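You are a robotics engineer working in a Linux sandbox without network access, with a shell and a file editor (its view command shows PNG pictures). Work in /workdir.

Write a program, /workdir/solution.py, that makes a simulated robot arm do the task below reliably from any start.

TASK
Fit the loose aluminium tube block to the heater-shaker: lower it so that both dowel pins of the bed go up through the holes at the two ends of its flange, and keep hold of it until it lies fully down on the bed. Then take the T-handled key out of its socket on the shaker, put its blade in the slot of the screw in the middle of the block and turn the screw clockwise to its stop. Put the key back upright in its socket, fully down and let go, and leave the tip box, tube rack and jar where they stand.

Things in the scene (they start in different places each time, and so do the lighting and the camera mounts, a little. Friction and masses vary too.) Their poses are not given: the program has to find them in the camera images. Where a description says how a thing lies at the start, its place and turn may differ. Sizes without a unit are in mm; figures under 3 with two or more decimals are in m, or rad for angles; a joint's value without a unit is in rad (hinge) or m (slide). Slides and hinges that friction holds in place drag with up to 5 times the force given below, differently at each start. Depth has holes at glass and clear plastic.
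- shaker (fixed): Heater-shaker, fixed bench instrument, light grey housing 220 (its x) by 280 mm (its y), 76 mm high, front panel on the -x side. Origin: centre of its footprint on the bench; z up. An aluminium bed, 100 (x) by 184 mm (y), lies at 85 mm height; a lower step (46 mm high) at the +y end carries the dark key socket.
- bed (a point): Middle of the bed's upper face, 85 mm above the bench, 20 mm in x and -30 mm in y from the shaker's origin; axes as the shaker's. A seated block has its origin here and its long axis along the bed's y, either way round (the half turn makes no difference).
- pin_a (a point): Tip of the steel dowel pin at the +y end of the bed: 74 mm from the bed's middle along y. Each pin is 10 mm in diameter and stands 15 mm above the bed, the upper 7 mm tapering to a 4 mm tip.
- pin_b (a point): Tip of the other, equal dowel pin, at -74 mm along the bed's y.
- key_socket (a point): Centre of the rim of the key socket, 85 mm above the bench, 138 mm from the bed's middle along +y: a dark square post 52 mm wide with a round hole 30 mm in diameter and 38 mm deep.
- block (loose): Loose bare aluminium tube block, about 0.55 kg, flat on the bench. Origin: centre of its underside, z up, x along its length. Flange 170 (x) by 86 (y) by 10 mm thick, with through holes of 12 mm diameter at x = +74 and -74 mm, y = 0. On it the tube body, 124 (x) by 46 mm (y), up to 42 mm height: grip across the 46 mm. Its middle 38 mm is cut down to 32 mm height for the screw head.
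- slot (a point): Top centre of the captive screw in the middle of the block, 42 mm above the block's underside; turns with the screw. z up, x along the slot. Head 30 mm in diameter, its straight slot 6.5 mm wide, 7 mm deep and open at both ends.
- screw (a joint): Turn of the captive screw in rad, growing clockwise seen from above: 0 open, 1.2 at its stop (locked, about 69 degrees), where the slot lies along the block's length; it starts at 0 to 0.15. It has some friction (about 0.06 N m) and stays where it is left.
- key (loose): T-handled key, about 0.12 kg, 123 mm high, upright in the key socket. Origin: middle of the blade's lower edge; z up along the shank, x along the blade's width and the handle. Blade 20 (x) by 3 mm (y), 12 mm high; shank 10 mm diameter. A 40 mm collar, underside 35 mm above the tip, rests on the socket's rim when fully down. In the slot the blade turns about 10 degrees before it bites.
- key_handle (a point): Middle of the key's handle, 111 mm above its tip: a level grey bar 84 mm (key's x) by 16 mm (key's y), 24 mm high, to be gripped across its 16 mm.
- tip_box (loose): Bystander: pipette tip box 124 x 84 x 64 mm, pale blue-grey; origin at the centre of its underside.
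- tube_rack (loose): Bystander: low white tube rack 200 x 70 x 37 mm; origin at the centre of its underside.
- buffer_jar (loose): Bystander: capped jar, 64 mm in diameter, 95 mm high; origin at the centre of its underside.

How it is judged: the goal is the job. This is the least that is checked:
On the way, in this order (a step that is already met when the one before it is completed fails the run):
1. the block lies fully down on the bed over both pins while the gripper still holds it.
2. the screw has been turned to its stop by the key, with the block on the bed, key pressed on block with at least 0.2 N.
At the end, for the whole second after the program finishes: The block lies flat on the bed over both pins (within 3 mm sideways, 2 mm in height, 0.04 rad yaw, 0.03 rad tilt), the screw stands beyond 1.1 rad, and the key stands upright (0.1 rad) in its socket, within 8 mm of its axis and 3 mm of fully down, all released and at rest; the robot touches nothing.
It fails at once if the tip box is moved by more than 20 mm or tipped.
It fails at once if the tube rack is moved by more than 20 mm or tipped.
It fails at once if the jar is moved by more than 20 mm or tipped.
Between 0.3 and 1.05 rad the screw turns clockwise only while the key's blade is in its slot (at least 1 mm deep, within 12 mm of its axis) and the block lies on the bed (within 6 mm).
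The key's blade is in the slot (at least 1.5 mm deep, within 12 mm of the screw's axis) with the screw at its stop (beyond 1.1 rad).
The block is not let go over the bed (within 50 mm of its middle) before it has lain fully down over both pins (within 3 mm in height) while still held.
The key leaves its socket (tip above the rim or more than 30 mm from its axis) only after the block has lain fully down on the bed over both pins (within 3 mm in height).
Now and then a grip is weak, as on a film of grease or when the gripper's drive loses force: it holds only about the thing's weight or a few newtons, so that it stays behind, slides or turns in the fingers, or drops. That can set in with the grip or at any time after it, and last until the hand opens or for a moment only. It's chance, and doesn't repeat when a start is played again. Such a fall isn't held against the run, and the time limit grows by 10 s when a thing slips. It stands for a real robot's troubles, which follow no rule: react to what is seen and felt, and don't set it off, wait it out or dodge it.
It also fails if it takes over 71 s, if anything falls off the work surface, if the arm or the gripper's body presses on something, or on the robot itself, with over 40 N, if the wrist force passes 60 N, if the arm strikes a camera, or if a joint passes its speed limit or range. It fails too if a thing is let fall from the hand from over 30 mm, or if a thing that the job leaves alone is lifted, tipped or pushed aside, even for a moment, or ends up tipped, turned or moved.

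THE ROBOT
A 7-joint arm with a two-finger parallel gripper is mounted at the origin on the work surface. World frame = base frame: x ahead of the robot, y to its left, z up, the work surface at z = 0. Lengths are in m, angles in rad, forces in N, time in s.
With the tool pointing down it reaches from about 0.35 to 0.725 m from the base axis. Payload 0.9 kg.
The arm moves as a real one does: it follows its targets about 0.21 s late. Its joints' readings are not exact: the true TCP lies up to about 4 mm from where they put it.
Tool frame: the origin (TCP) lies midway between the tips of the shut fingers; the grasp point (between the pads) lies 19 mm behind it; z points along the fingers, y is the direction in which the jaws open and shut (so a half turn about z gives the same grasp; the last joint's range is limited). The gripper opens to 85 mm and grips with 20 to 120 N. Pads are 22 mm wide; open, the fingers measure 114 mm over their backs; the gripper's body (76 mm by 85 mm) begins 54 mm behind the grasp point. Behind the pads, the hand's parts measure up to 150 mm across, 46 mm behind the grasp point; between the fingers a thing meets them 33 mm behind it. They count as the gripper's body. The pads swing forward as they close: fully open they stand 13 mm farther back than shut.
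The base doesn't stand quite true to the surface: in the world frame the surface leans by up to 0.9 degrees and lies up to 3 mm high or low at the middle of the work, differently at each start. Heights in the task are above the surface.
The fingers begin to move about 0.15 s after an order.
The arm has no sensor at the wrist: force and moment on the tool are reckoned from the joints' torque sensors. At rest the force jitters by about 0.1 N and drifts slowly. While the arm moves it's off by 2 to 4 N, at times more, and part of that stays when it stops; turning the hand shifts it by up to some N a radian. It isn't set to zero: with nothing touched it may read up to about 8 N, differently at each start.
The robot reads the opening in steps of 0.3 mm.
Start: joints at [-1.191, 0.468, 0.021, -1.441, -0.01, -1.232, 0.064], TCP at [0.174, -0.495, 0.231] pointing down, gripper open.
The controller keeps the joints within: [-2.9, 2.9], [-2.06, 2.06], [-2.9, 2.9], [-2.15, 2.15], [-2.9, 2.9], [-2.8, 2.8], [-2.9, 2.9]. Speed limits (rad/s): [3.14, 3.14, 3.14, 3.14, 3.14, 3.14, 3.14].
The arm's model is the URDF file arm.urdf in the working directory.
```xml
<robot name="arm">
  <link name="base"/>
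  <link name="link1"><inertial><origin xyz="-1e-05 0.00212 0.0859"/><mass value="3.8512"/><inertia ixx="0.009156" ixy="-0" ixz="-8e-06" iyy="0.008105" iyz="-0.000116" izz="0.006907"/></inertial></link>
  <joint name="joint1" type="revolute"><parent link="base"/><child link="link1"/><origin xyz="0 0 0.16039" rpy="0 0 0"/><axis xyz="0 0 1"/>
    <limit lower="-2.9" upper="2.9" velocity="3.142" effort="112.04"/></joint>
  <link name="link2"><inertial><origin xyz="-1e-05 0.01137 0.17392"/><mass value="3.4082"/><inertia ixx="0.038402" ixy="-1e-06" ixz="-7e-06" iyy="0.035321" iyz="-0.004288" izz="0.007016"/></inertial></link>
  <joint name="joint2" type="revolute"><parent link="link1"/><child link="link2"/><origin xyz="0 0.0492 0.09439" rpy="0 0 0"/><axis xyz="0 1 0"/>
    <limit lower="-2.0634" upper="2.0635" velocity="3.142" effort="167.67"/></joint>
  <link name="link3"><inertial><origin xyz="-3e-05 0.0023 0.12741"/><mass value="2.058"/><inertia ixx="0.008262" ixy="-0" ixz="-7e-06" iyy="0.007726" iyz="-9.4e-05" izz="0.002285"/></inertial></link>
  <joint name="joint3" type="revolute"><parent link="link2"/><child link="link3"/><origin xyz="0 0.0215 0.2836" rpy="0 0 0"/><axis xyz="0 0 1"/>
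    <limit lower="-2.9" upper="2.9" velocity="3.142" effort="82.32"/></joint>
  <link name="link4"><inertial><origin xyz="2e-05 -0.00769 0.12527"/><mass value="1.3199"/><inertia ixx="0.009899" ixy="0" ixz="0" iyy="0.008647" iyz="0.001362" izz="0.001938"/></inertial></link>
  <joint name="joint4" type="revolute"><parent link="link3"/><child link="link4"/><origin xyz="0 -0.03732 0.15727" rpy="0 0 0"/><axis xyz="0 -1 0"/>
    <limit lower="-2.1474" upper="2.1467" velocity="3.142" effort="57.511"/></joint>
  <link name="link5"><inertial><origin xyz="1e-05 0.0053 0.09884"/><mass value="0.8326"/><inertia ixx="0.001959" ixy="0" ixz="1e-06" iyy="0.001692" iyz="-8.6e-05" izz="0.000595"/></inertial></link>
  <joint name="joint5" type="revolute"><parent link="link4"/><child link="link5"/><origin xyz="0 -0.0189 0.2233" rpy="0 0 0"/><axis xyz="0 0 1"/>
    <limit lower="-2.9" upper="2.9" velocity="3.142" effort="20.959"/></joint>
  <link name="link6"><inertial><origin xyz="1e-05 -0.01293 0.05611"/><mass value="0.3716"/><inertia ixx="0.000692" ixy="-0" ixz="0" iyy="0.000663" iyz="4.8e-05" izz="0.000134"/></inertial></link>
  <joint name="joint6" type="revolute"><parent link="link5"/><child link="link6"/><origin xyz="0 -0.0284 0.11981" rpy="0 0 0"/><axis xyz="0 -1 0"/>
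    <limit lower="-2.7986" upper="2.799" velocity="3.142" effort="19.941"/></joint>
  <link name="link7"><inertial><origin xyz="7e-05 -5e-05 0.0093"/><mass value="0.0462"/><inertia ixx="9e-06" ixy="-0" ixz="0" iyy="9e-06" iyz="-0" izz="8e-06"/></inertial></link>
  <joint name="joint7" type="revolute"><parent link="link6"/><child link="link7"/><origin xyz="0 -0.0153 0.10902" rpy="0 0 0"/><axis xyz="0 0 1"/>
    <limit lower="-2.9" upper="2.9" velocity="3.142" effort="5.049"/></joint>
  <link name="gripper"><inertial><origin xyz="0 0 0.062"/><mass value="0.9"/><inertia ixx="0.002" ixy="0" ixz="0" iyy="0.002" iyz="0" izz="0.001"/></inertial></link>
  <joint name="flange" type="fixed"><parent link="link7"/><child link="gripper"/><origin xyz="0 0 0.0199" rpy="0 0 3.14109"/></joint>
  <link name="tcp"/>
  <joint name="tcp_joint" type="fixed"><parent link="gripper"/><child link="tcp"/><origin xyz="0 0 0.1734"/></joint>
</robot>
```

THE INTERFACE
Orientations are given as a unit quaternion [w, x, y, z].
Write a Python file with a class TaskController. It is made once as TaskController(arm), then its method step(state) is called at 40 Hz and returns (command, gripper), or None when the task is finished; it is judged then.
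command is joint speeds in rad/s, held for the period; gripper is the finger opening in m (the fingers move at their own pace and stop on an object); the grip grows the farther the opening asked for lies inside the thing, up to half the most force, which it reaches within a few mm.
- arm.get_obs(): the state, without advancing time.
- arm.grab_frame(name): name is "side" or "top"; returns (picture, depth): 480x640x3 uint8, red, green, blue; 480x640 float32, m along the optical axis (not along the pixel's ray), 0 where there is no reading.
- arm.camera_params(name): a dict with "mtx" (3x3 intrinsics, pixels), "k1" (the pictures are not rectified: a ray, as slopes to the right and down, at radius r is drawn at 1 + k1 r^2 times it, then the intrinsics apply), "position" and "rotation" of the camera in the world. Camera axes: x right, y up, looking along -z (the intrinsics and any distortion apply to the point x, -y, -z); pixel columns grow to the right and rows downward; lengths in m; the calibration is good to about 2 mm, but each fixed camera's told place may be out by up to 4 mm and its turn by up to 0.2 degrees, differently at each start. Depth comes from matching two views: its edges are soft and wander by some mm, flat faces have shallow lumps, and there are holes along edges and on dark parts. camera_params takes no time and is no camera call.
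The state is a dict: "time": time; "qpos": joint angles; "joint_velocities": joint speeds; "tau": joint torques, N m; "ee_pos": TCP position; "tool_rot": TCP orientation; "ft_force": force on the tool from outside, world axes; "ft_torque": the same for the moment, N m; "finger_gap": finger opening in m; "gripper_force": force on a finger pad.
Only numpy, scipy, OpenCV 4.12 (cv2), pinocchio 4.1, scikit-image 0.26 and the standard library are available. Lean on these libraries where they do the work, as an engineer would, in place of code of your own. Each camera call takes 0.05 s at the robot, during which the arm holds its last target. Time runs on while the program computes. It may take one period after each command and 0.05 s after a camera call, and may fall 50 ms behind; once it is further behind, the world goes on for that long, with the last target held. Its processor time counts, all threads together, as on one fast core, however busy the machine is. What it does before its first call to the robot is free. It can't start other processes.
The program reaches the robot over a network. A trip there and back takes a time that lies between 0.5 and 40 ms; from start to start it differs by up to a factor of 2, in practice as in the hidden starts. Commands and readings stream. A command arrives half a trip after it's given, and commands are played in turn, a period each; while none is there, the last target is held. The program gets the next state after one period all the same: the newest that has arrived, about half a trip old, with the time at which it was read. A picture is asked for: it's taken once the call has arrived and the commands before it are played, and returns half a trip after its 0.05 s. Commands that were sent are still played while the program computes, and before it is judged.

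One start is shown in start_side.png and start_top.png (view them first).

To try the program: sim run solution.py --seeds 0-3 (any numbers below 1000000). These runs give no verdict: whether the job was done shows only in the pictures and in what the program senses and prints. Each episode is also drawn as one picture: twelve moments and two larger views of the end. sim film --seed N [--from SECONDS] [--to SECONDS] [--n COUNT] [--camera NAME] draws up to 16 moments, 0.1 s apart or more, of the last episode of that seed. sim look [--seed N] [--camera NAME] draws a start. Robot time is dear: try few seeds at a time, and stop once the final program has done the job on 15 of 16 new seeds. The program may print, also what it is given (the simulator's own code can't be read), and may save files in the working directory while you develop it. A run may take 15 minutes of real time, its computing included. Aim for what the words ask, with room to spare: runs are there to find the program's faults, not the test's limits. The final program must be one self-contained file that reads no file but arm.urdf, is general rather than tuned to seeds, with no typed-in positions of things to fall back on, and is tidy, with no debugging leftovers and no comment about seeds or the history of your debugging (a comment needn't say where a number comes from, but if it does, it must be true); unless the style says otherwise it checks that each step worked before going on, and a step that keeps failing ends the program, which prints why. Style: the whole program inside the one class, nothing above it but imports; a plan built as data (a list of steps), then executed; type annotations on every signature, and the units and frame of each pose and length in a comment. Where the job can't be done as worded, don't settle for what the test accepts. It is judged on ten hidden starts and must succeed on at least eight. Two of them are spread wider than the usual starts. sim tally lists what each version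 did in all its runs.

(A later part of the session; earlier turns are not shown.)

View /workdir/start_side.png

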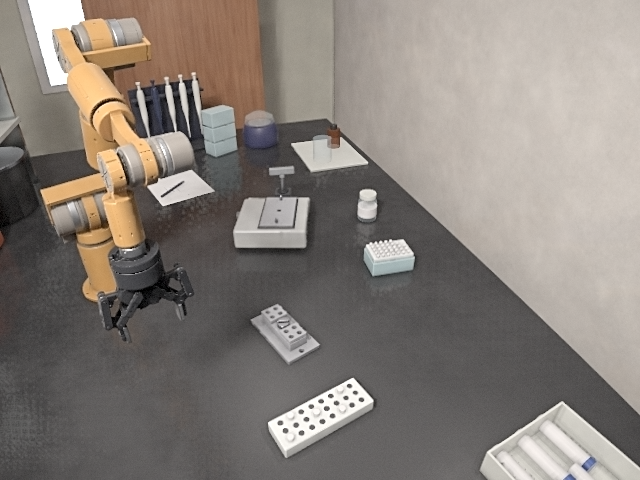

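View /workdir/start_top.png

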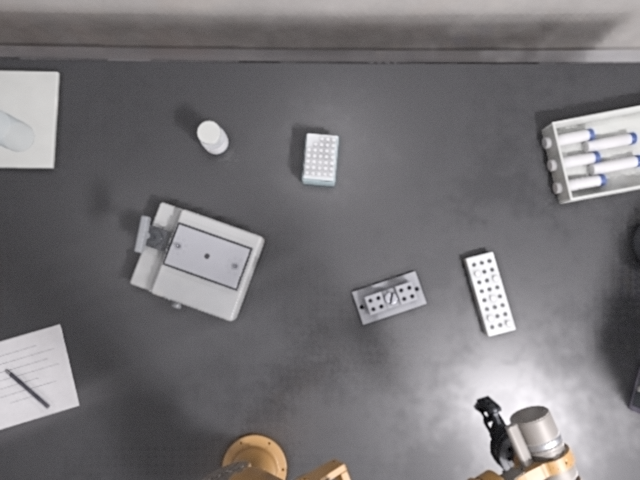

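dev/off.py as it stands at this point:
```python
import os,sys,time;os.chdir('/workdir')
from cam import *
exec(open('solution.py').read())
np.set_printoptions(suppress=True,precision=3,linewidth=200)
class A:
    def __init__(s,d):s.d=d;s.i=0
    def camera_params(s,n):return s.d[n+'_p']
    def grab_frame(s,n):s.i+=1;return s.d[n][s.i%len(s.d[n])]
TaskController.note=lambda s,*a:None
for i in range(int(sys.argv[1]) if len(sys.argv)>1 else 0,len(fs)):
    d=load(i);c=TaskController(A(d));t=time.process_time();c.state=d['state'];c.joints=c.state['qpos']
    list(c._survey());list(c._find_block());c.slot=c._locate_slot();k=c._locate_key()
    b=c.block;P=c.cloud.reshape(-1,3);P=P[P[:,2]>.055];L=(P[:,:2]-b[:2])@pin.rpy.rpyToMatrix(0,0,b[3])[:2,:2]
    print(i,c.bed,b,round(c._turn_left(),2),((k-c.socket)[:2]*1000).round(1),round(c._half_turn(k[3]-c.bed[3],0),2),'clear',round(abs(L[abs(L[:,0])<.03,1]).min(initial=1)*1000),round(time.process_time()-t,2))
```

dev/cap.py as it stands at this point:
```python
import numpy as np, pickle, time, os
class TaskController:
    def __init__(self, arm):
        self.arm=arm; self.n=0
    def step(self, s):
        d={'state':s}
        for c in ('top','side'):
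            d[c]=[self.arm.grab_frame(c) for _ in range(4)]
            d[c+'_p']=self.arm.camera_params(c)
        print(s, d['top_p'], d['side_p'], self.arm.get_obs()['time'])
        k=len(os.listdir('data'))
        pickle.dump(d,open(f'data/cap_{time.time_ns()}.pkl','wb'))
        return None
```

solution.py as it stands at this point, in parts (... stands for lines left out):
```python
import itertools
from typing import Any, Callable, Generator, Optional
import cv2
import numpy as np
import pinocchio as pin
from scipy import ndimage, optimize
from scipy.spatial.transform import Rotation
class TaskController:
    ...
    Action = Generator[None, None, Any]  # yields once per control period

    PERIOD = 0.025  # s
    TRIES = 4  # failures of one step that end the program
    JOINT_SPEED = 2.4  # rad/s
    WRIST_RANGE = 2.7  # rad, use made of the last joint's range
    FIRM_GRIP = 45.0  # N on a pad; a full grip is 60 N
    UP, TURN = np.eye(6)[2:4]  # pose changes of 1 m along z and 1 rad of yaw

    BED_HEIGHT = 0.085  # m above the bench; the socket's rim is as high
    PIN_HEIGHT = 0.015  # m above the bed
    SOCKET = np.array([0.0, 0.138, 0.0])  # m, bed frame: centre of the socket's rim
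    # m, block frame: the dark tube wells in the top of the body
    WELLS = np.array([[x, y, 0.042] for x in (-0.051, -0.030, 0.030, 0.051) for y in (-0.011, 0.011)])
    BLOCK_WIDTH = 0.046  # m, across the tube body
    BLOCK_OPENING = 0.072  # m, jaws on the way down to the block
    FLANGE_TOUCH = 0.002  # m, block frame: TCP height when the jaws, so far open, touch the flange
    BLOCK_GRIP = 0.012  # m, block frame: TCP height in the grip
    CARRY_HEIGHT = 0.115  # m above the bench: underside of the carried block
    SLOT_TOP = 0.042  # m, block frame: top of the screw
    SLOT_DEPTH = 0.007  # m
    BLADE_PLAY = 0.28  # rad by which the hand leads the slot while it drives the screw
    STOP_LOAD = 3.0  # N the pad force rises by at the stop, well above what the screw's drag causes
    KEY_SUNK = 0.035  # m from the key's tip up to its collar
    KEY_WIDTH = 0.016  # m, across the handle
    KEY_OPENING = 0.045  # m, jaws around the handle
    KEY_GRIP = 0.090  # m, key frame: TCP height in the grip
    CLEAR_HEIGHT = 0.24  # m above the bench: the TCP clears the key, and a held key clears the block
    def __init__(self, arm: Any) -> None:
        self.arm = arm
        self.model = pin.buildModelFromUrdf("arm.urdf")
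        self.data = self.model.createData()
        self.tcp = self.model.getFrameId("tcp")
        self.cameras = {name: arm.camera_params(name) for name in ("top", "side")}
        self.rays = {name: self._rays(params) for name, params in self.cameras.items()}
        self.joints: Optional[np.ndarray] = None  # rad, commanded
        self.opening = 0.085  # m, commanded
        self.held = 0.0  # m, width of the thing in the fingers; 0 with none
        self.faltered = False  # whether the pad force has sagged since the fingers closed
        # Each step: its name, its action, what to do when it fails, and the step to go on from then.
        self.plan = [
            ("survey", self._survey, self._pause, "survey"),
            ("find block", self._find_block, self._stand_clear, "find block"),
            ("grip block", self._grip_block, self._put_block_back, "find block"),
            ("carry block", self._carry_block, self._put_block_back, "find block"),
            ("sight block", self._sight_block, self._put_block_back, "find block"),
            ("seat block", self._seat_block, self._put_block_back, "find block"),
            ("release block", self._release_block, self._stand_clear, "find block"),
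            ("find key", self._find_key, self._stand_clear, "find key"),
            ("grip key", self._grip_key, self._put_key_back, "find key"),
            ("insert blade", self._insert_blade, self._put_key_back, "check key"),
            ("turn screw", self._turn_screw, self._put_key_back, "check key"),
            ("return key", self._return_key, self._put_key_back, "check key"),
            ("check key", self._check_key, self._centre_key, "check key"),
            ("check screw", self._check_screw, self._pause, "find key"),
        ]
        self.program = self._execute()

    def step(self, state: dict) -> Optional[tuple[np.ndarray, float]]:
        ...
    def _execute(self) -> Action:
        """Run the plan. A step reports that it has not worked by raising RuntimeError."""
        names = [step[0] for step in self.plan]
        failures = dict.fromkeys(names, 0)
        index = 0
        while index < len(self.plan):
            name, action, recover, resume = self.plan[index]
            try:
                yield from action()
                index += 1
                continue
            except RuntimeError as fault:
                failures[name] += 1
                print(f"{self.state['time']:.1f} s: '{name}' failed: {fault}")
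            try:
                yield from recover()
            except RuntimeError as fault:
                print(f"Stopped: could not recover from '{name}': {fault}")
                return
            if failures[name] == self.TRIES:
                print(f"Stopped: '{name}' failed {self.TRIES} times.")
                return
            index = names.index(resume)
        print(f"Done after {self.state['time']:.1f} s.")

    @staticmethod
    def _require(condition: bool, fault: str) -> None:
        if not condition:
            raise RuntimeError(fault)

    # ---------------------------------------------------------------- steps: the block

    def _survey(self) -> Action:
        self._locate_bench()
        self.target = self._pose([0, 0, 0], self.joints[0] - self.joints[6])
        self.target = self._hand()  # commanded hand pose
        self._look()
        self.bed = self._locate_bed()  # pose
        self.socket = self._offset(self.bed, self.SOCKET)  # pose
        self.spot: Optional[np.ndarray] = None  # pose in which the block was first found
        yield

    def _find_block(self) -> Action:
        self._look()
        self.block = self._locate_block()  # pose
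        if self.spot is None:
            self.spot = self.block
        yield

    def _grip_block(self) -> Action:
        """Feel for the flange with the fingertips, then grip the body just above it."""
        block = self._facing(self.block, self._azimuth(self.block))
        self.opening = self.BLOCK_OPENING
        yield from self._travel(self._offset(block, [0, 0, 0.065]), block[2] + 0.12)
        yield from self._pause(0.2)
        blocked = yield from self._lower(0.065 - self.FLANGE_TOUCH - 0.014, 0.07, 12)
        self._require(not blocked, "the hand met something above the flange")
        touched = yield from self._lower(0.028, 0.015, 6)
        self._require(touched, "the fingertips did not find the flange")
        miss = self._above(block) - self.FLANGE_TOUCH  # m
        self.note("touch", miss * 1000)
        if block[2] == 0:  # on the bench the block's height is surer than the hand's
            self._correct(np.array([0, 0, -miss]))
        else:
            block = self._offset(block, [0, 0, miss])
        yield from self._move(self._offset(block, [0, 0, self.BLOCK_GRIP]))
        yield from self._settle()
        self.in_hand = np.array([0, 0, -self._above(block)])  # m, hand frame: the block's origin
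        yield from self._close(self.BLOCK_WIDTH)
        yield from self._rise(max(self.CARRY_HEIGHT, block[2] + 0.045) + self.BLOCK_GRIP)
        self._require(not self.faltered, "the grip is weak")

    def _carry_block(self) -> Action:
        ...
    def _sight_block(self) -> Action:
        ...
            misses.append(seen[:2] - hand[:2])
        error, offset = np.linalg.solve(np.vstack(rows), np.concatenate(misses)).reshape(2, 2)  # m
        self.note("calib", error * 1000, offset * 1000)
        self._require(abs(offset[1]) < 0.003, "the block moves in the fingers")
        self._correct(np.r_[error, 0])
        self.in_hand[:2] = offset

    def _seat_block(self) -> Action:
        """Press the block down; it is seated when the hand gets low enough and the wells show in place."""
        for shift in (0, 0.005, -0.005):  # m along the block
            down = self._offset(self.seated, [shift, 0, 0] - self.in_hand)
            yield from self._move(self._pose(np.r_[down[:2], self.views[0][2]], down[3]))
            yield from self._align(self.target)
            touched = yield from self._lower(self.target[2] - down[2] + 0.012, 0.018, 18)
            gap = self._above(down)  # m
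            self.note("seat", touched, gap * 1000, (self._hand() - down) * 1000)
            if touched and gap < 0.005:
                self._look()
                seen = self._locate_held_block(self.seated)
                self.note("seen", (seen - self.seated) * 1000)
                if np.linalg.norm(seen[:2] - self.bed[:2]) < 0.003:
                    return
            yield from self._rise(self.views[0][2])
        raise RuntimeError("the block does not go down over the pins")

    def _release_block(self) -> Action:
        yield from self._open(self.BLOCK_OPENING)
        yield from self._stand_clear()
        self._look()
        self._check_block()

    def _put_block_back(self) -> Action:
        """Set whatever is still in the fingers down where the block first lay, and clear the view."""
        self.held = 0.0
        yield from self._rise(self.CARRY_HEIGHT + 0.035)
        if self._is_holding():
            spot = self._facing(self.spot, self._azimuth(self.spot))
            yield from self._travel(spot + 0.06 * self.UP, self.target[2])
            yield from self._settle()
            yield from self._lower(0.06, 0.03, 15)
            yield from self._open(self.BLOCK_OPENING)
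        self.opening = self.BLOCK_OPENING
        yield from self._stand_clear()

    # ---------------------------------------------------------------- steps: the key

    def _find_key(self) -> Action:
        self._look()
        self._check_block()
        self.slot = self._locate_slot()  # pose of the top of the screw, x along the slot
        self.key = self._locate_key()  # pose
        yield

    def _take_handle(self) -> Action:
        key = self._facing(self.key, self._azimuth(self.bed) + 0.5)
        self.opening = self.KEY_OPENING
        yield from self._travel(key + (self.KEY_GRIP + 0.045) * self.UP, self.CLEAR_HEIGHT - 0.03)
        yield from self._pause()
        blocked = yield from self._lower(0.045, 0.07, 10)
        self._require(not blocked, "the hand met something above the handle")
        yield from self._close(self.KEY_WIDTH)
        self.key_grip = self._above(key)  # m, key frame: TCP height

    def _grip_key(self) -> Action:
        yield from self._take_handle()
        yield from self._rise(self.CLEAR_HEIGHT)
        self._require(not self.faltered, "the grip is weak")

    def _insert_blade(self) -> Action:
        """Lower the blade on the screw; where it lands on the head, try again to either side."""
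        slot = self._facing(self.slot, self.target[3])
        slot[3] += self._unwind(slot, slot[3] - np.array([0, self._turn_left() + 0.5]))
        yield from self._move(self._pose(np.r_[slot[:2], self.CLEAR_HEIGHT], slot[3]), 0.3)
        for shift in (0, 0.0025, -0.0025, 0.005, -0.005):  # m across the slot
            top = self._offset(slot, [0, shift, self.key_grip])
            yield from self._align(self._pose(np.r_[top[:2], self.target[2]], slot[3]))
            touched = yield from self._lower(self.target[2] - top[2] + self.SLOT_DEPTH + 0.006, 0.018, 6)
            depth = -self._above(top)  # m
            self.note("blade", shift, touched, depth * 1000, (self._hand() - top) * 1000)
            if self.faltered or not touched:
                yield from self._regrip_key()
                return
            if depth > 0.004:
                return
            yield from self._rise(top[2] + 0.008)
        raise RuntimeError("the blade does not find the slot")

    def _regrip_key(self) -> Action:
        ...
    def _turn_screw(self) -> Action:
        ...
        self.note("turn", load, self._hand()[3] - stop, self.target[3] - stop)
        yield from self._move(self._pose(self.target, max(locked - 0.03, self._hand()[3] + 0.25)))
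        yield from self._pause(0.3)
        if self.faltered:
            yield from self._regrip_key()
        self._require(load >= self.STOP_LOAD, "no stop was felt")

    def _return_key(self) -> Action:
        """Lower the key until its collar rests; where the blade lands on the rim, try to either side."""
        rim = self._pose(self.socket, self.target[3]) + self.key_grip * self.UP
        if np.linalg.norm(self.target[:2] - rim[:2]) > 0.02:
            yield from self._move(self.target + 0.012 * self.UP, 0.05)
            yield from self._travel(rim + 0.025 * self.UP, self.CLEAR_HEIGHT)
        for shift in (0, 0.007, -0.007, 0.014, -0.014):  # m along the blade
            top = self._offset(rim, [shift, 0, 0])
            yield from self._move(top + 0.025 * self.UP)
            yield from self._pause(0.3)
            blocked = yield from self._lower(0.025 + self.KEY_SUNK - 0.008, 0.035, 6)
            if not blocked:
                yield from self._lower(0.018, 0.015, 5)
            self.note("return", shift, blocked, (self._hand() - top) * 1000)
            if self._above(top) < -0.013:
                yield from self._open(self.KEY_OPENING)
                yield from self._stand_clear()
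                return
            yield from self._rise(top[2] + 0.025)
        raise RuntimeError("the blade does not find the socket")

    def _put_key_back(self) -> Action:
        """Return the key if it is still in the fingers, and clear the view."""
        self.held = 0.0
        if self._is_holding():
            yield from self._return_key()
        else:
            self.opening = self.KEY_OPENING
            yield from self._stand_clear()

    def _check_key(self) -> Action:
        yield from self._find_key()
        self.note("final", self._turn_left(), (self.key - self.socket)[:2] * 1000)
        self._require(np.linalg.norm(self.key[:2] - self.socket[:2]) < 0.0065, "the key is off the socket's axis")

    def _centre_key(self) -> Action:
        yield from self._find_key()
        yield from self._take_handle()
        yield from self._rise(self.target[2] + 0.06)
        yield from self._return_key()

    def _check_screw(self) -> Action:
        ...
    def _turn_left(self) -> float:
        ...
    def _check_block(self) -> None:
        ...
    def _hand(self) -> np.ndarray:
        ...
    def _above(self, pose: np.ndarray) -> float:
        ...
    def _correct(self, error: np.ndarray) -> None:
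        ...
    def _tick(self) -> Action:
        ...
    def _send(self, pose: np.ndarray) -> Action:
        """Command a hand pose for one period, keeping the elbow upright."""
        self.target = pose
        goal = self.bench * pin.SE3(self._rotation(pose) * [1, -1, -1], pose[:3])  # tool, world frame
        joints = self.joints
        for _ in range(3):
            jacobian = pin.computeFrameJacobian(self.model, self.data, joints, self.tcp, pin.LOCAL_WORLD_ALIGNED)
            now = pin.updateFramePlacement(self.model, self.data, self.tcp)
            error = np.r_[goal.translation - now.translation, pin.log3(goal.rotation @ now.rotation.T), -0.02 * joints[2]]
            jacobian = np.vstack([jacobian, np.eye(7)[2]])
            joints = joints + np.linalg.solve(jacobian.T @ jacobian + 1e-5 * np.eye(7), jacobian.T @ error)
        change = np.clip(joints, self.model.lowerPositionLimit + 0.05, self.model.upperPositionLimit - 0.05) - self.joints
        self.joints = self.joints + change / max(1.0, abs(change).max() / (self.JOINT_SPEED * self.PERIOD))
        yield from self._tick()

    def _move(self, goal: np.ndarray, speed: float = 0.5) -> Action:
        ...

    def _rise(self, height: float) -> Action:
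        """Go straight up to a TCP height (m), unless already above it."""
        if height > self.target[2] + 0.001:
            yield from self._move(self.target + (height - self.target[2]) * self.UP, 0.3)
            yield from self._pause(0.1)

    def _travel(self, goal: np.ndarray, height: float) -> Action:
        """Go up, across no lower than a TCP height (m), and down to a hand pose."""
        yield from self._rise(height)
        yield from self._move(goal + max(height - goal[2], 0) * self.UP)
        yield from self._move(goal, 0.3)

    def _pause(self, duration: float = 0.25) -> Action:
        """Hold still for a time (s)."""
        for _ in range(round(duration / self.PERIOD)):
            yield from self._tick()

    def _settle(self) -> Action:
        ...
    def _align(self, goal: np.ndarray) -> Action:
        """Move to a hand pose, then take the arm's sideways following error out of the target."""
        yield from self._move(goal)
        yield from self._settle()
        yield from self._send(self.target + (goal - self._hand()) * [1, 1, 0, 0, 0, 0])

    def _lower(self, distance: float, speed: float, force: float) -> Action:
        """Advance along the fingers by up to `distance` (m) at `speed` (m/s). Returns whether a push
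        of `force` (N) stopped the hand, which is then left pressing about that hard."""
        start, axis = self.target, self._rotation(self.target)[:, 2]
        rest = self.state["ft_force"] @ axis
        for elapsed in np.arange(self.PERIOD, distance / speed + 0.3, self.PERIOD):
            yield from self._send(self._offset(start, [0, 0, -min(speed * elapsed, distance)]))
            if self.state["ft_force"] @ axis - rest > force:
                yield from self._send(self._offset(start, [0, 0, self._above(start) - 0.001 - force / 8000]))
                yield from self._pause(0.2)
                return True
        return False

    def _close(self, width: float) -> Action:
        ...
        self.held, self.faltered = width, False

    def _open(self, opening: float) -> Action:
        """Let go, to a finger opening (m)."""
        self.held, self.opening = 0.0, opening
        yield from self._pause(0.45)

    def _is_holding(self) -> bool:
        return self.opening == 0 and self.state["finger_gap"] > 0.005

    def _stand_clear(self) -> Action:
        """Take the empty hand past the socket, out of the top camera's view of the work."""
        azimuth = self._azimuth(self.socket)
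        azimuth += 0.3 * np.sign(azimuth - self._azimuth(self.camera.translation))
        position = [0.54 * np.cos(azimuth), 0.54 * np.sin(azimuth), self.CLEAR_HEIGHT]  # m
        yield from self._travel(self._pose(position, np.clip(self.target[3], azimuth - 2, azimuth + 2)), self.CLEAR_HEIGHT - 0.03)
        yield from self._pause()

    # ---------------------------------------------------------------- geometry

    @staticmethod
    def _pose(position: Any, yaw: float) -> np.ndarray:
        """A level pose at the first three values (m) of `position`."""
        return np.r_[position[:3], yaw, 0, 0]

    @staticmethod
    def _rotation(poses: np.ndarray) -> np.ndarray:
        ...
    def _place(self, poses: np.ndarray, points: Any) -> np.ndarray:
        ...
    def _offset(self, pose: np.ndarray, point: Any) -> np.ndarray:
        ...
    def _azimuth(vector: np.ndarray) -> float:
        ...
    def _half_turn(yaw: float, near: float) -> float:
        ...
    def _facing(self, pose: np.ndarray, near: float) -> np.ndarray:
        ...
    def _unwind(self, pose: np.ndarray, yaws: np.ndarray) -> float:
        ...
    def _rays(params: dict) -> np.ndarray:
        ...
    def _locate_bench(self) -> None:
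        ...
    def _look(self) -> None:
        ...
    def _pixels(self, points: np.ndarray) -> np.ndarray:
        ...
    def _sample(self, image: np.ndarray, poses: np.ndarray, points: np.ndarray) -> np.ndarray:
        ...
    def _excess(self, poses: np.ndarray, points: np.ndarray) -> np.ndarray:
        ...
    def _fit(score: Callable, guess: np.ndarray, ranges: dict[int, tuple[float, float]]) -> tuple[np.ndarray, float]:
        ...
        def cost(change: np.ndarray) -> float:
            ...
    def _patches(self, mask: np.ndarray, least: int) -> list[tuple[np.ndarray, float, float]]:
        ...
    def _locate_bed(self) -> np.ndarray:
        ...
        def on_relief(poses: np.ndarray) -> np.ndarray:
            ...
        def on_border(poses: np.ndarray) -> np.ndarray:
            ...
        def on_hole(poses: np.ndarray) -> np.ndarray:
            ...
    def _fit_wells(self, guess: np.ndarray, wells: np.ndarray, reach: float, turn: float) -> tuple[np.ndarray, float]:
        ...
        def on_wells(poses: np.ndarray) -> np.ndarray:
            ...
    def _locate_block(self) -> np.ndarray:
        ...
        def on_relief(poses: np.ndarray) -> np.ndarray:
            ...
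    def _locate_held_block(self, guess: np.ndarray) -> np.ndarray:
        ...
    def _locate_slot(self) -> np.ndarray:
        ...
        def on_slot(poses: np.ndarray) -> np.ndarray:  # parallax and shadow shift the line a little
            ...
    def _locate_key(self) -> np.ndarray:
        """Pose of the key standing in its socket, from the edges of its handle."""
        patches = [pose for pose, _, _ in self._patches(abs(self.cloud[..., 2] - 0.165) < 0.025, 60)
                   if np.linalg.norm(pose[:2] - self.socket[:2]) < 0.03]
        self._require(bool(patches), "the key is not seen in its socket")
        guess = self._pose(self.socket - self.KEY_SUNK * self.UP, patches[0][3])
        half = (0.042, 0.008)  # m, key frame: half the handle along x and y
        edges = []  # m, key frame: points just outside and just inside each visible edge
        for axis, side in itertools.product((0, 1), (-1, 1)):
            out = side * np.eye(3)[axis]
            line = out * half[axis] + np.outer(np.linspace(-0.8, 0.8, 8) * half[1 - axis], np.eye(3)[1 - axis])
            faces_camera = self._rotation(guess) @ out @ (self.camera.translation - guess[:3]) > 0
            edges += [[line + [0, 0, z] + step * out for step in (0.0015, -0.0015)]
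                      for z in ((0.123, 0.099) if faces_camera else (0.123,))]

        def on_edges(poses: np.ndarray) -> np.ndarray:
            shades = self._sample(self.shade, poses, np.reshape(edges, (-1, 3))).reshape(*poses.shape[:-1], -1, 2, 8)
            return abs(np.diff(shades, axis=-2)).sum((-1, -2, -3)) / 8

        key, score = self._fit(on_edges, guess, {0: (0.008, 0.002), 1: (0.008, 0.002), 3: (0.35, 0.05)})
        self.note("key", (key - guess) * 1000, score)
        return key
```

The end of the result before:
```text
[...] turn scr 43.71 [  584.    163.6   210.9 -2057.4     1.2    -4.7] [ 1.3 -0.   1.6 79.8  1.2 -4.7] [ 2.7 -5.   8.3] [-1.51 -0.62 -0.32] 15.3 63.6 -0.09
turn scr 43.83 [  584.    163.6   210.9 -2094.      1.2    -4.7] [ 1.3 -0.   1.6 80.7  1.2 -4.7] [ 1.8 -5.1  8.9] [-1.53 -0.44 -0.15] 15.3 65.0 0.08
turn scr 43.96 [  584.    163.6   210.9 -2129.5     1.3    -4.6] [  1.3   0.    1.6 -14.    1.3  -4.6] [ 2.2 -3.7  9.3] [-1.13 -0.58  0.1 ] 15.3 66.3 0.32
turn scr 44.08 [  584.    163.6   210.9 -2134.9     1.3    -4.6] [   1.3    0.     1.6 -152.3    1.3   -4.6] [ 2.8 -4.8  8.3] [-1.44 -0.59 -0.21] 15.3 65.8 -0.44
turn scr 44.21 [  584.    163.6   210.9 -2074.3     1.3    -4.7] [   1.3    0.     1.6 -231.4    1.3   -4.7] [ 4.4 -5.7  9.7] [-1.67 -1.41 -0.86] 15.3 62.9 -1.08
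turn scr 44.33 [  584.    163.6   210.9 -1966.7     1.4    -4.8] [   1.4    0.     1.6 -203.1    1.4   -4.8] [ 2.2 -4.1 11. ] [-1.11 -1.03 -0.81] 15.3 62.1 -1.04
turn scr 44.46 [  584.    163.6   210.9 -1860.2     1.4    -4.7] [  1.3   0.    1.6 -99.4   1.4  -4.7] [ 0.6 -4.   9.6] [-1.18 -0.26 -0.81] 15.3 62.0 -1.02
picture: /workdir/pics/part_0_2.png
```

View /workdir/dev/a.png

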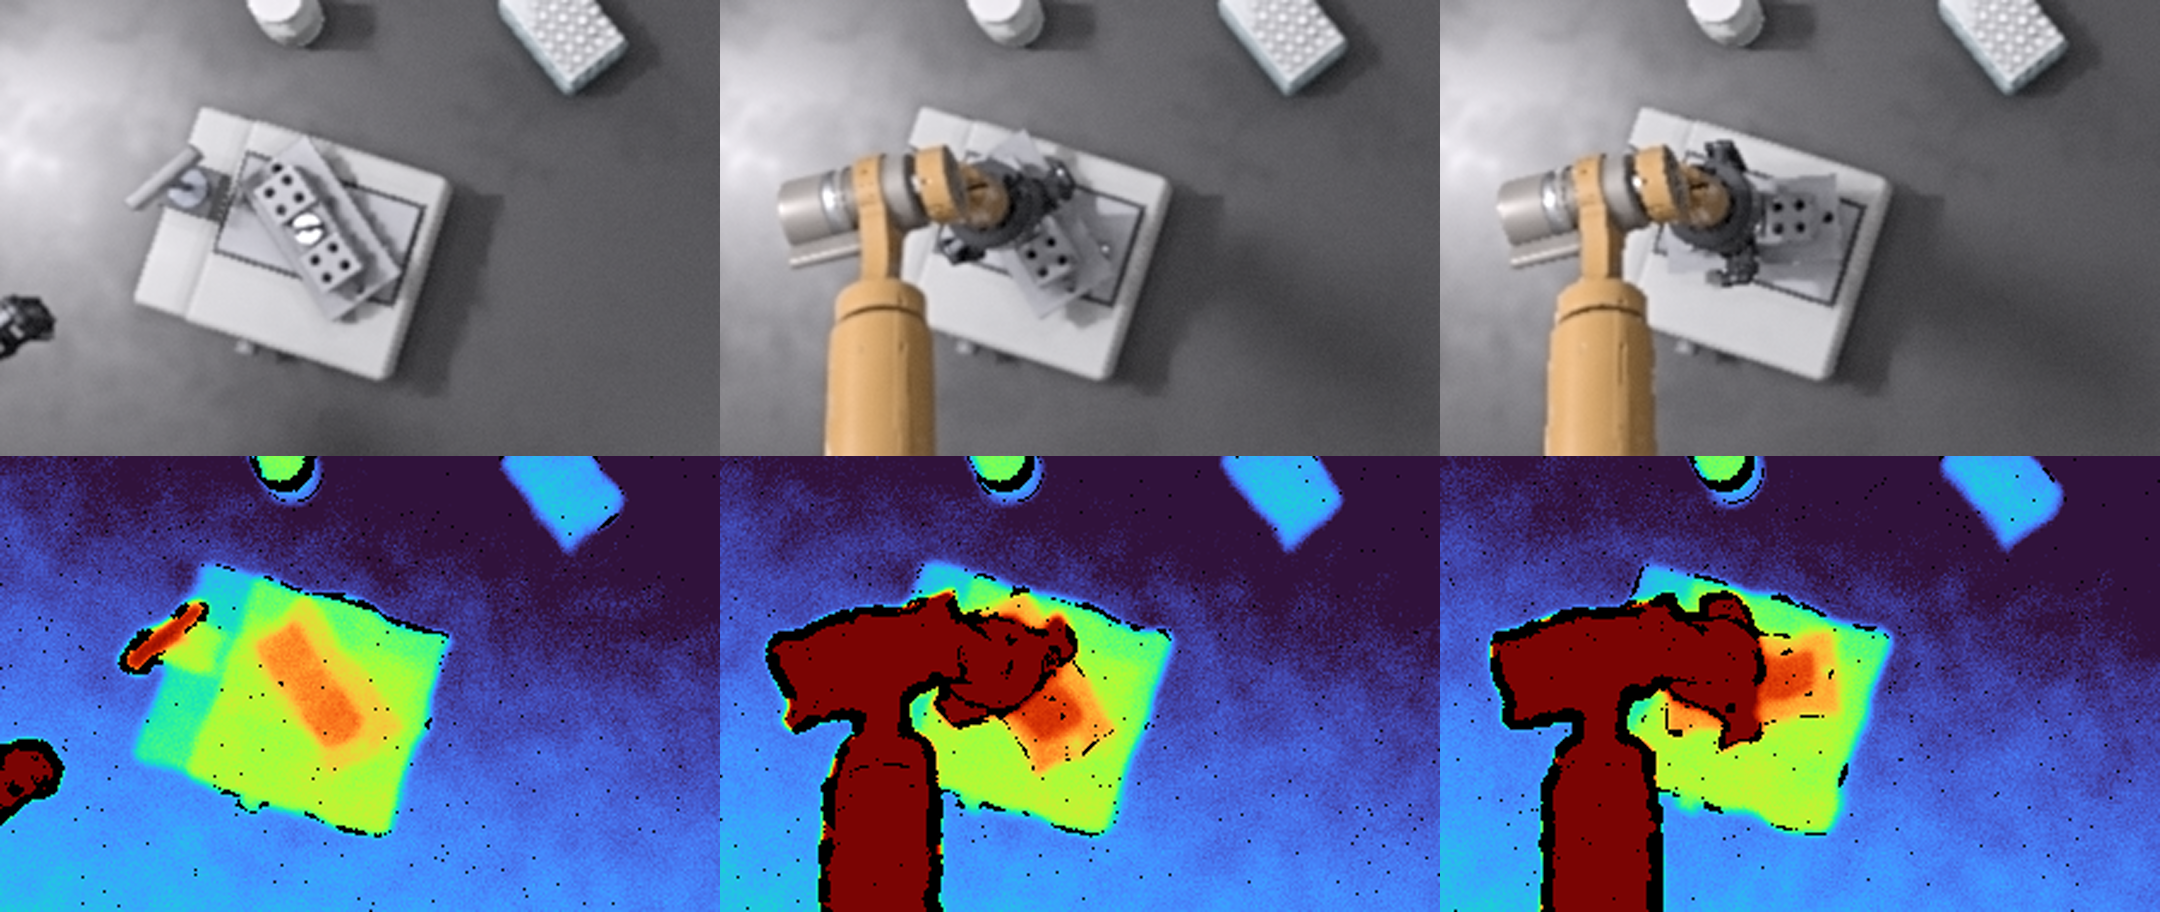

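```bash
cd /workdir; python - <<'E'
s=open('solution.py').read()
def rep(a,b,n=1):
    global s
    assert s.count(a)>=1,a
    s=s.replace(a,b)
def between(a,b,new):
    global s
    i=s.index(a);j=s.index(b,i);s=s[:i]+new+s[j:]
rep('''            ("carry block",''','''            ("lift block", self._lift_block, self._put_block_back, "find block"),
            ("carry block",''')
rep('''            ("insert blade",''','''            ("lift key", self._lift_key, self._put_key_back, "find key"),
            ("insert blade",''')
between("            try:\n                yield from action()","    @staticmethod\n    def _require",'''            if (yield from self._attempt(name, action)):
                index += 1
                continue
            failures[name] += 1
            for _ in range(self.TRIES):
                if (yield from self._attempt(f"recovery from {name}", recover)):
                    break
            else:
                print(f"Stopped: no recovery from '{name}', for the reason above.")
                return
            if failures[name] == self.TRIES:
                print(f"Stopped: '{name}' failed {self.TRIES} times, for the reasons above.")
                return
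            index = names.index(resume)
        print(f"Done after {self.state['time']:.1f} s.")

    def _attempt(self, name: str, action: Callable) -> Action:
        """Run an action; returns whether it worked, and prints why if not."""
        try:
            yield from action()
        except RuntimeError as fault:
            print(f"{self.state['time']:.1f} s: '{name}' failed: {fault}")
            return False
        return True

''')
rep('''        self.spot: Optional[np.ndarray] = None  # pose in which the block was first found
''','')
rep('''        if self.spot is None:
            self.spot = self.block
''','''        if self.block[2] == 0:
            self.spot = self.block  # pose in which it last lay on the bench
''')
rep('''        yield from self._rise(max(self.CARRY_HEIGHT, block[2] + 0.045) + self.BLOCK_GRIP)
        self._require(not self.faltered, "the grip is weak")
''','''
    def _lift_block(self) -> Action:
        yield from self._lift(max(self.CARRY_HEIGHT, self.block[2] + 0.045) + self.BLOCK_GRIP)
''')
between("    def _seat_block","    def _release_block",'''    def _seat_block(self) -> Action:
        """Press the block down; it is seated when the hand gets low enough and the wells show in place.
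        If it sticks, follow the push of the pins' tapers or, without one, try to either side."""
        aim = self._offset(self.seated, -self.in_hand)  # hand pose
        searches = [self._offset(aim, [shift, 0, 0]) for shift in (0.005, -0.005, 0)]
        down = aim
        for search in searches:
            yield from self._align(self._pose(np.r_[down[:2], self.views[0][2]], down[3]))
            touched = yield from self._lower(self.target[2] - down[2] + 0.012, 0.018, 18)
            miss = self._hand() - down
            self.note("seat", touched, miss * 1000)
            if touched and miss[2] < 0.005:
                self._look()
                seen = self._locate_held_block(self.seated)
                self.note("seen", (seen - self.seated) * 1000)
                if np.linalg.norm(seen[:2] - self.bed[:2]) < 0.003:
                    return
            down = down + 1.5 * miss * self.SIDEWAYS if miss[2] < self.PIN_HEIGHT - 0.002 else search
            yield from self._rise(self.views[0][2])
        raise RuntimeError("the block does not go down over the pins")

''')
rep("    UP, TURN = np.eye(6)[2:4]  # pose changes of 1 m along z and 1 rad of yaw\n","    UP, TURN = np.eye(6)[2:4]  # pose changes of 1 m along z and 1 rad of yaw\n    SIDEWAYS = np.array([1, 1, 0, 0, 0, 0])  # picks x and y from a pose change\n")
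rep("* [1, 1, 0, 0, 0, 0])","* self.SIDEWAYS)")
between("    def _put_block_back","    # ------",'''    def _put_block_back(self) -> Action:
        """Set the block down where it last lay on the bench, if it is still held, and clear the view."""
        if (yield from self._is_holding()):
            if np.linalg.norm(self.target[:2] - self.spot[:2]) > 0.02:
                spot = self._facing(self.spot, self._azimuth(self.spot))
                yield from self._travel(spot + 0.05 * self.UP, self.CARRY_HEIGHT + 0.035)
            yield from self._set_down(self.BLOCK_GRIP)
        yield from self._open(self.BLOCK_OPENING)
        yield from self._stand_clear()

''')
rep("def _take_handle(","def _grip_key(")
between("    def _grip_key(self) -> Action:\n        yield from self._take_handle()","    def _insert_blade",'''    def _lift_key(self) -> Action:
        yield from self._lift(self.CLEAR_HEIGHT)

''')
between("    def _return_key","    def _check_key",'''    def _return_key(self) -> Action:
        """Lower the key until its collar rests; where the blade lands on the rim, try to either side."""
        rim = self._pose(self.socket, self.target[3]) + self.key_grip * self.UP  # hand pose, tip at the rim
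        yield from self._move(self.target + 0.012 * self.UP, 0.05)
        yield from self._travel(rim + 0.03 * self.UP, self.CLEAR_HEIGHT)
        for shift in (0, 0.007, -0.007, 0.014, -0.014):  # m along the blade
            top = self._offset(rim, [shift, 0, 0])
            yield from self._move(top + 0.03 * self.UP)
            yield from self._pause(0.3)
            blocked = yield from self._lower(0.03 + self.KEY_SUNK - 0.008, 0.035, 6)
            if not blocked:
                yield from self._lower(0.02, 0.015, 5)
            self.note("return", shift, blocked, (self._hand() - top) * 1000)
            if self._above(top) < -0.013:
                yield from self._open(self.KEY_OPENING)
                yield from self._stand_clear()
                return
            yield from self._rise(top[2] + 0.03)
        raise RuntimeError("the blade does not find the socket")

    def _put_key_back(self) -> Action:
        """Return the key to its socket, if it is still held, and clear the view."""
        if (yield from self._is_holding()):
            if np.linalg.norm(self.target[:2] - self.key[:2]) > 0.002:
                return (yield from self._return_key())
            yield from self._set_down(self.key[2] + self.KEY_GRIP)
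        yield from self._open(self.KEY_OPENING)
        yield from self._stand_clear()

''')
rep('''        yield from self._take_handle()
        yield from self._rise(self.target[2] + 0.06)
''','''        yield from self._grip_key()
''')
rep("< 0.0065,","< 0.007,")
between("    def _travel","    def _pause",'''    def _lift(self, height: float) -> Action:
        """Raise the held thing to a TCP height (m), giving up as soon as the grip sags."""
        for _ in self._rise(height):
            yield
            self._require(not self.faltered, "the grip is weak")

    def _set_down(self, height: float) -> Action:
        """Lower the held thing until it rests; unless it has slid, the TCP is then at `height` (m)."""
        start = min(self._hand()[2], height + 0.035)
        yield from self._move(self.target + (start - self.target[2]) * self.UP, 0.3)
        yield from self._pause(0.3)
        yield from self._lower(start - height + 0.008, 0.018, 8)

    def _travel(self, goal: np.ndarray, height: float) -> Action:
        """Go up, across no lower than a TCP height (m), and down to a hand pose."""
        yield from self._rise(height)
        yield from self._move(goal + max(self.target[2] - goal[2], 0) * self.UP)
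        yield from self._move(goal, 0.3)

''')
between("    def _is_holding","    def _stand_clear",'''    def _is_holding(self) -> Action:
        """Let slipping fingers finish closing; returns whether there is still something between them."""
        self.held = 0.0
        yield from self._pause()
        if self.opening == 0 and self.state["finger_gap"] > 0.005:
            self.held = self.state["finger_gap"]
        return self.held > 0

''')
rep("0.001 - force / 8000","0.001 - force / 12000")
rep("lowerPositionLimit + 0.05","lowerPositionLimit + 0.02");rep("upperPositionLimit - 0.05","upperPositionLimit - 0.02")
rep('''            return abs(np.diff(shades, axis=-2)).sum((-1, -2, -3)) / 8
''','''            off_axis = np.linalg.norm(poses[..., :2] - guess[:2], axis=-1) / 0.016  # settles close calls
            return abs(np.diff(shades, axis=-2)).sum((-1, -2, -3)) / 8 - off_axis ** 2
''')
rep("{0: (0.008, 0.002), 1: (0.008, 0.002), 3: (0.35, 0.05)}","{0: (0.01, 0.002), 1: (0.01, 0.002), 3: (0.35, 0.05)}")
open('solution.py','w').write(s)
E
sed -i "s/for _ in range(4)\]/for _ in range(2 if c=='top' else 1)]/; /print(s,/d" dev/cap.py; sim run dev/cap.py --seeds 100-139 | grep -c ran; python dev/off.py 12
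```

```text
40
12 [ 0.576  0.137  0.085 -0.321  0.     0.   ] [ 0.553 -0.389  0.     1.185  0.     0.   ] 1.1 [-1.5 -0.6] 0.48 clear 1000 0.28
13 [0.559 0.131 0.085 0.252 0.    0.   ] [ 0.554 -0.288  0.     2.054  0.     0.   ] 1.13 [-1.4 -0. ] 0.17 clear 219 0.27
14 [0.599 0.131 0.085 0.064 0.    0.   ] [ 0.493 -0.264  0.     0.063  0.     0.   ] 1.14 [-0.8 -1.2] -0.16 clear 279 0.25
15 [ 0.54   0.145  0.085 -0.14   0.     0.   ] [ 0.568 -0.164  0.     2.883  0.     0.   ] 1.08 [ 0.2 -2.1] 0.02 clear 191 0.24
16 [0.579 0.183 0.085 0.001 0.    0.   ] [ 0.593 -0.381  0.     2.803  0.     0.   ] 1.16 [ 1.1 -2.1] 0.03 clear 271 0.26
17 [ 0.601  0.1    0.085 -0.028  0.     0.   ] [ 0.465 -0.192  0.     0.535  0.     0.   ] 1.07 [-0.8  0.1] -0.48 clear 1000 0.22
18 [ 0.575  0.152  0.085 -0.261  0.     0.   ] [ 0.605 -0.139  0.     2.602  0.     0.   ] 1.08 [ 0.2 -0.8] -0.11 clear 288 0.25
19 [0.583 0.14  0.085 0.162 0.    0.   ] [ 0.388 -0.219  0.     0.254  0.     0.   ] 1.22 [-1.7 -0.5] 0.58 clear 759 0.26
20 [ 0.59   0.15   0.085 -0.105  0.     0.   ] [ 0.527 -0.32   0.     2.74   0.     0.   ] 1.15 [1.  0.7] 0.48 clear 375 0.3
21 [ 0.562  0.16   0.085 -0.117  0.     0.   ] [ 0.467 -0.258  0.     3.041  0.     0.   ] 1.12 [-0.9 -2.6] -0.01 clear 314 0.27
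22 [0.589 0.139 0.085 0.004 0.    0.   ] [ 0.398 -0.362  0.     1.364  0.     0.   ] 1.2 [-0.4 -3.1] 0.14 clear 197 0.27
23 [0.547 0.113 0.085 0.109 0.    0.   ] [ 0.577 -0.365  0.     2.062  0.     0.   ] 1.18 [-0.1 -0.9] 0.55 clear 324 0.27
24 [ 0.527  0.165  0.085 -0.337  0.     0.   ] [ 0.476 -0.262  0.     1.83   0.     0.   ] 1.05 [ 1.3 -0.1] -0.27 clear 291 0.27
25 [0.541 0.116 0.085 0.075 0.    0.   ] [ 0.521 -0.298  0.     2.091  0.     0.   ] 1.17 [-0.5 -0.3] -0.4 clear 256 0.27
26 [0.581 0.109 0.085 0.144 0.    0.   ] [ 0.534 -0.279  0.     3.071  0.     0.   ] 1.12 [2.3 2.1] -0.23 clear 269 0.27
27 [0.585 0.155 0.085 0.223 0.    0.   ] [ 0.421 -0.247  0.     0.309  0.     0.   ] 1.15 [ 0.8 -0.7] -0.1 clear 1000 0.26
28 [ 0.587  0.113  0.085 -0.101  0.     0.   ] [ 0.454 -0.346  0.     0.975  0.     0.   ] 1.19 [ 0.3 -1.9] -0.13 clear 284 0.24
29 [ 0.59   0.174  0.085 -0.198  0.     0.   ] [ 0.481 -0.099  0.     2.017  0.     0.   ] 1.12 [0.1 1. ] 0.5 clear 387 0.31
30 [0.551 0.179 0.085 0.314 0.    0.   ] [ 0.494 -0.263  0.     2.347  0.     0.   ] 1.08 [ 0.4 -0.4] 0.05 clear 280 0.32
31 [ 0.59   0.16   0.085 -0.249  0.     0.   ] [ 0.611 -0.253  0.     2.677  0.     0.   ] 1.18 [-0.2 -1.5] -0.56 clear 184 0.28
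32 [0.593 0.104 0.085 0.109 0.    0.   ] [ 0.591 -0.159  0.     3.077  0.     0.   ] 1.16 [-0.9 -0.1] -0.15 clear 155 0.24
33 [0.574 0.122 0.085 0.054 0.    0.   ] [ 0.51  -0.349  0.     0.323  0.     0.   ] 1.07 [ 0.9 -0.4] -0.13 clear 1000 0.26
34 [ 0.579  0.109  0.085 -0.206  0.     0.   ] [ 0.63  -0.186  0.     2.556  0.     0.   ] 1.1 [0.7 0.2] -0.52 clear 98 0.26
35 [ 0.572  0.104  0.085 -0.217  0.     0.   ] [ 0.553 -0.259  0.     2.8    0.     0.   ] 1.08 [ 0.6 -0.1] -0.26 clear 251 0.23
36 [0.597 0.168 0.085 0.17  0.    0.   ] [ 0.57  -0.274  0.     1.133  0.     0.   ] 1.06 [-0.5 -2.1] 0.04 clear 370 0.27
37 [ 0.579  0.134  0.085 -0.22   0.     0.   ] [ 0.584 -0.224  0.     1.915  0.     0.   ] 1.17 [1.3 0.7] 0.43 clear 152 0.26
38 [0.542 0.179 0.085 0.336 0.    0.   ] [ 0.485 -0.268  0.     2.837  0.     0.   ] 1.21 [ 1.  -2.3] 0.52 clear 347 0.27
39 [0.54  0.125 0.085 0.286 0.    0.   ] [ 0.431 -0.39   0.     2.656  0.     0.   ] 1.07 [ 0.9 -0.7] 0.38 clear 469 0.27
40 [0.56  0.124 0.085 0.277 0.    0.   ] [ 0.468 -0.203  0.     0.227  0.     0.   ] 1.21 [ 0.3 -1.6] -0.17 clear 326 0.27
41 [ 0.573  0.135  0.085 -0.066  0.     0.   ] [ 0.61  -0.194  0.     3.086  0.     0.   ] 1.09 [-0.5 -0.8] 0.4 clear 220 0.27
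42 [ 0.56   0.107  0.085 -0.065  0.     0.   ] [ 0.44  -0.33   0.     0.069  0.     0.   ] 1.09 [2.1 1. ] 0.02 clear 335 0.29
43 [ 0.563  0.141  0.085 -0.246  0.     0.   ] [ 0.415 -0.125  0.     0.185  0.     0.   ] 1.12 [-1.2 -1.1] 0.1 clear 1000 0.24
44 [0.547 0.168 0.085 0.269 0.    0.   ] [ 0.655 -0.196  0.     0.73   0.     0.   ] 1.17 [-1.7  0.1] 0.54 clear 285 0.3
45 [0.601 0.143 0.085 0.196 0.    0.   ] [ 0.554 -0.359  0.     0.2    0.     0.   ] 1.18 [-0.2 -1.3] 0.14 clear 378 0.26
46 [0.603 0.141 0.085 0.051 0.    0.   ] [ 0.578 -0.122  0.     0.887  0.     0.   ] 1.16 [1.1 2.4] 0.45 clear 1000 0.29
47 [0.577 0.128 0.085 0.341 0.    0.   ] [ 0.62 -0.21  0.    1.52  0.    0.  ] 1.21 [-2.   4.1] 0.04 clear 95 0.29
48 [ 0.537  0.108  0.085 -0.09   0.     0.   ] [ 0.487 -0.165  0.     2.813  0.     0.   ] 1.16 [-2.   0.1] -0.34 clear 164 0.26
49 [0.579 0.166 0.085 0.306 0.    0.   ] [ 0.424 -0.297  0.     2.681  0.     0.   ] 1.15 [1.1 0.3] -0.39 clear 373 0.25
50 [0.59  0.122 0.085 0.087 0.    0.   ] [ 0.38  -0.25   0.     3.143  0.     0.   ] 1.09 [ 0.3 -1. ] -0.18 clear 1000 0.23
51 [ 0.553  0.14   0.085 -0.298  0.     0.   ] [ 0.553 -0.115  0.     2.615  0.     0.   ] 1.21 [ 0.5 -0. ] -0.32 clear 131 0.29
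```

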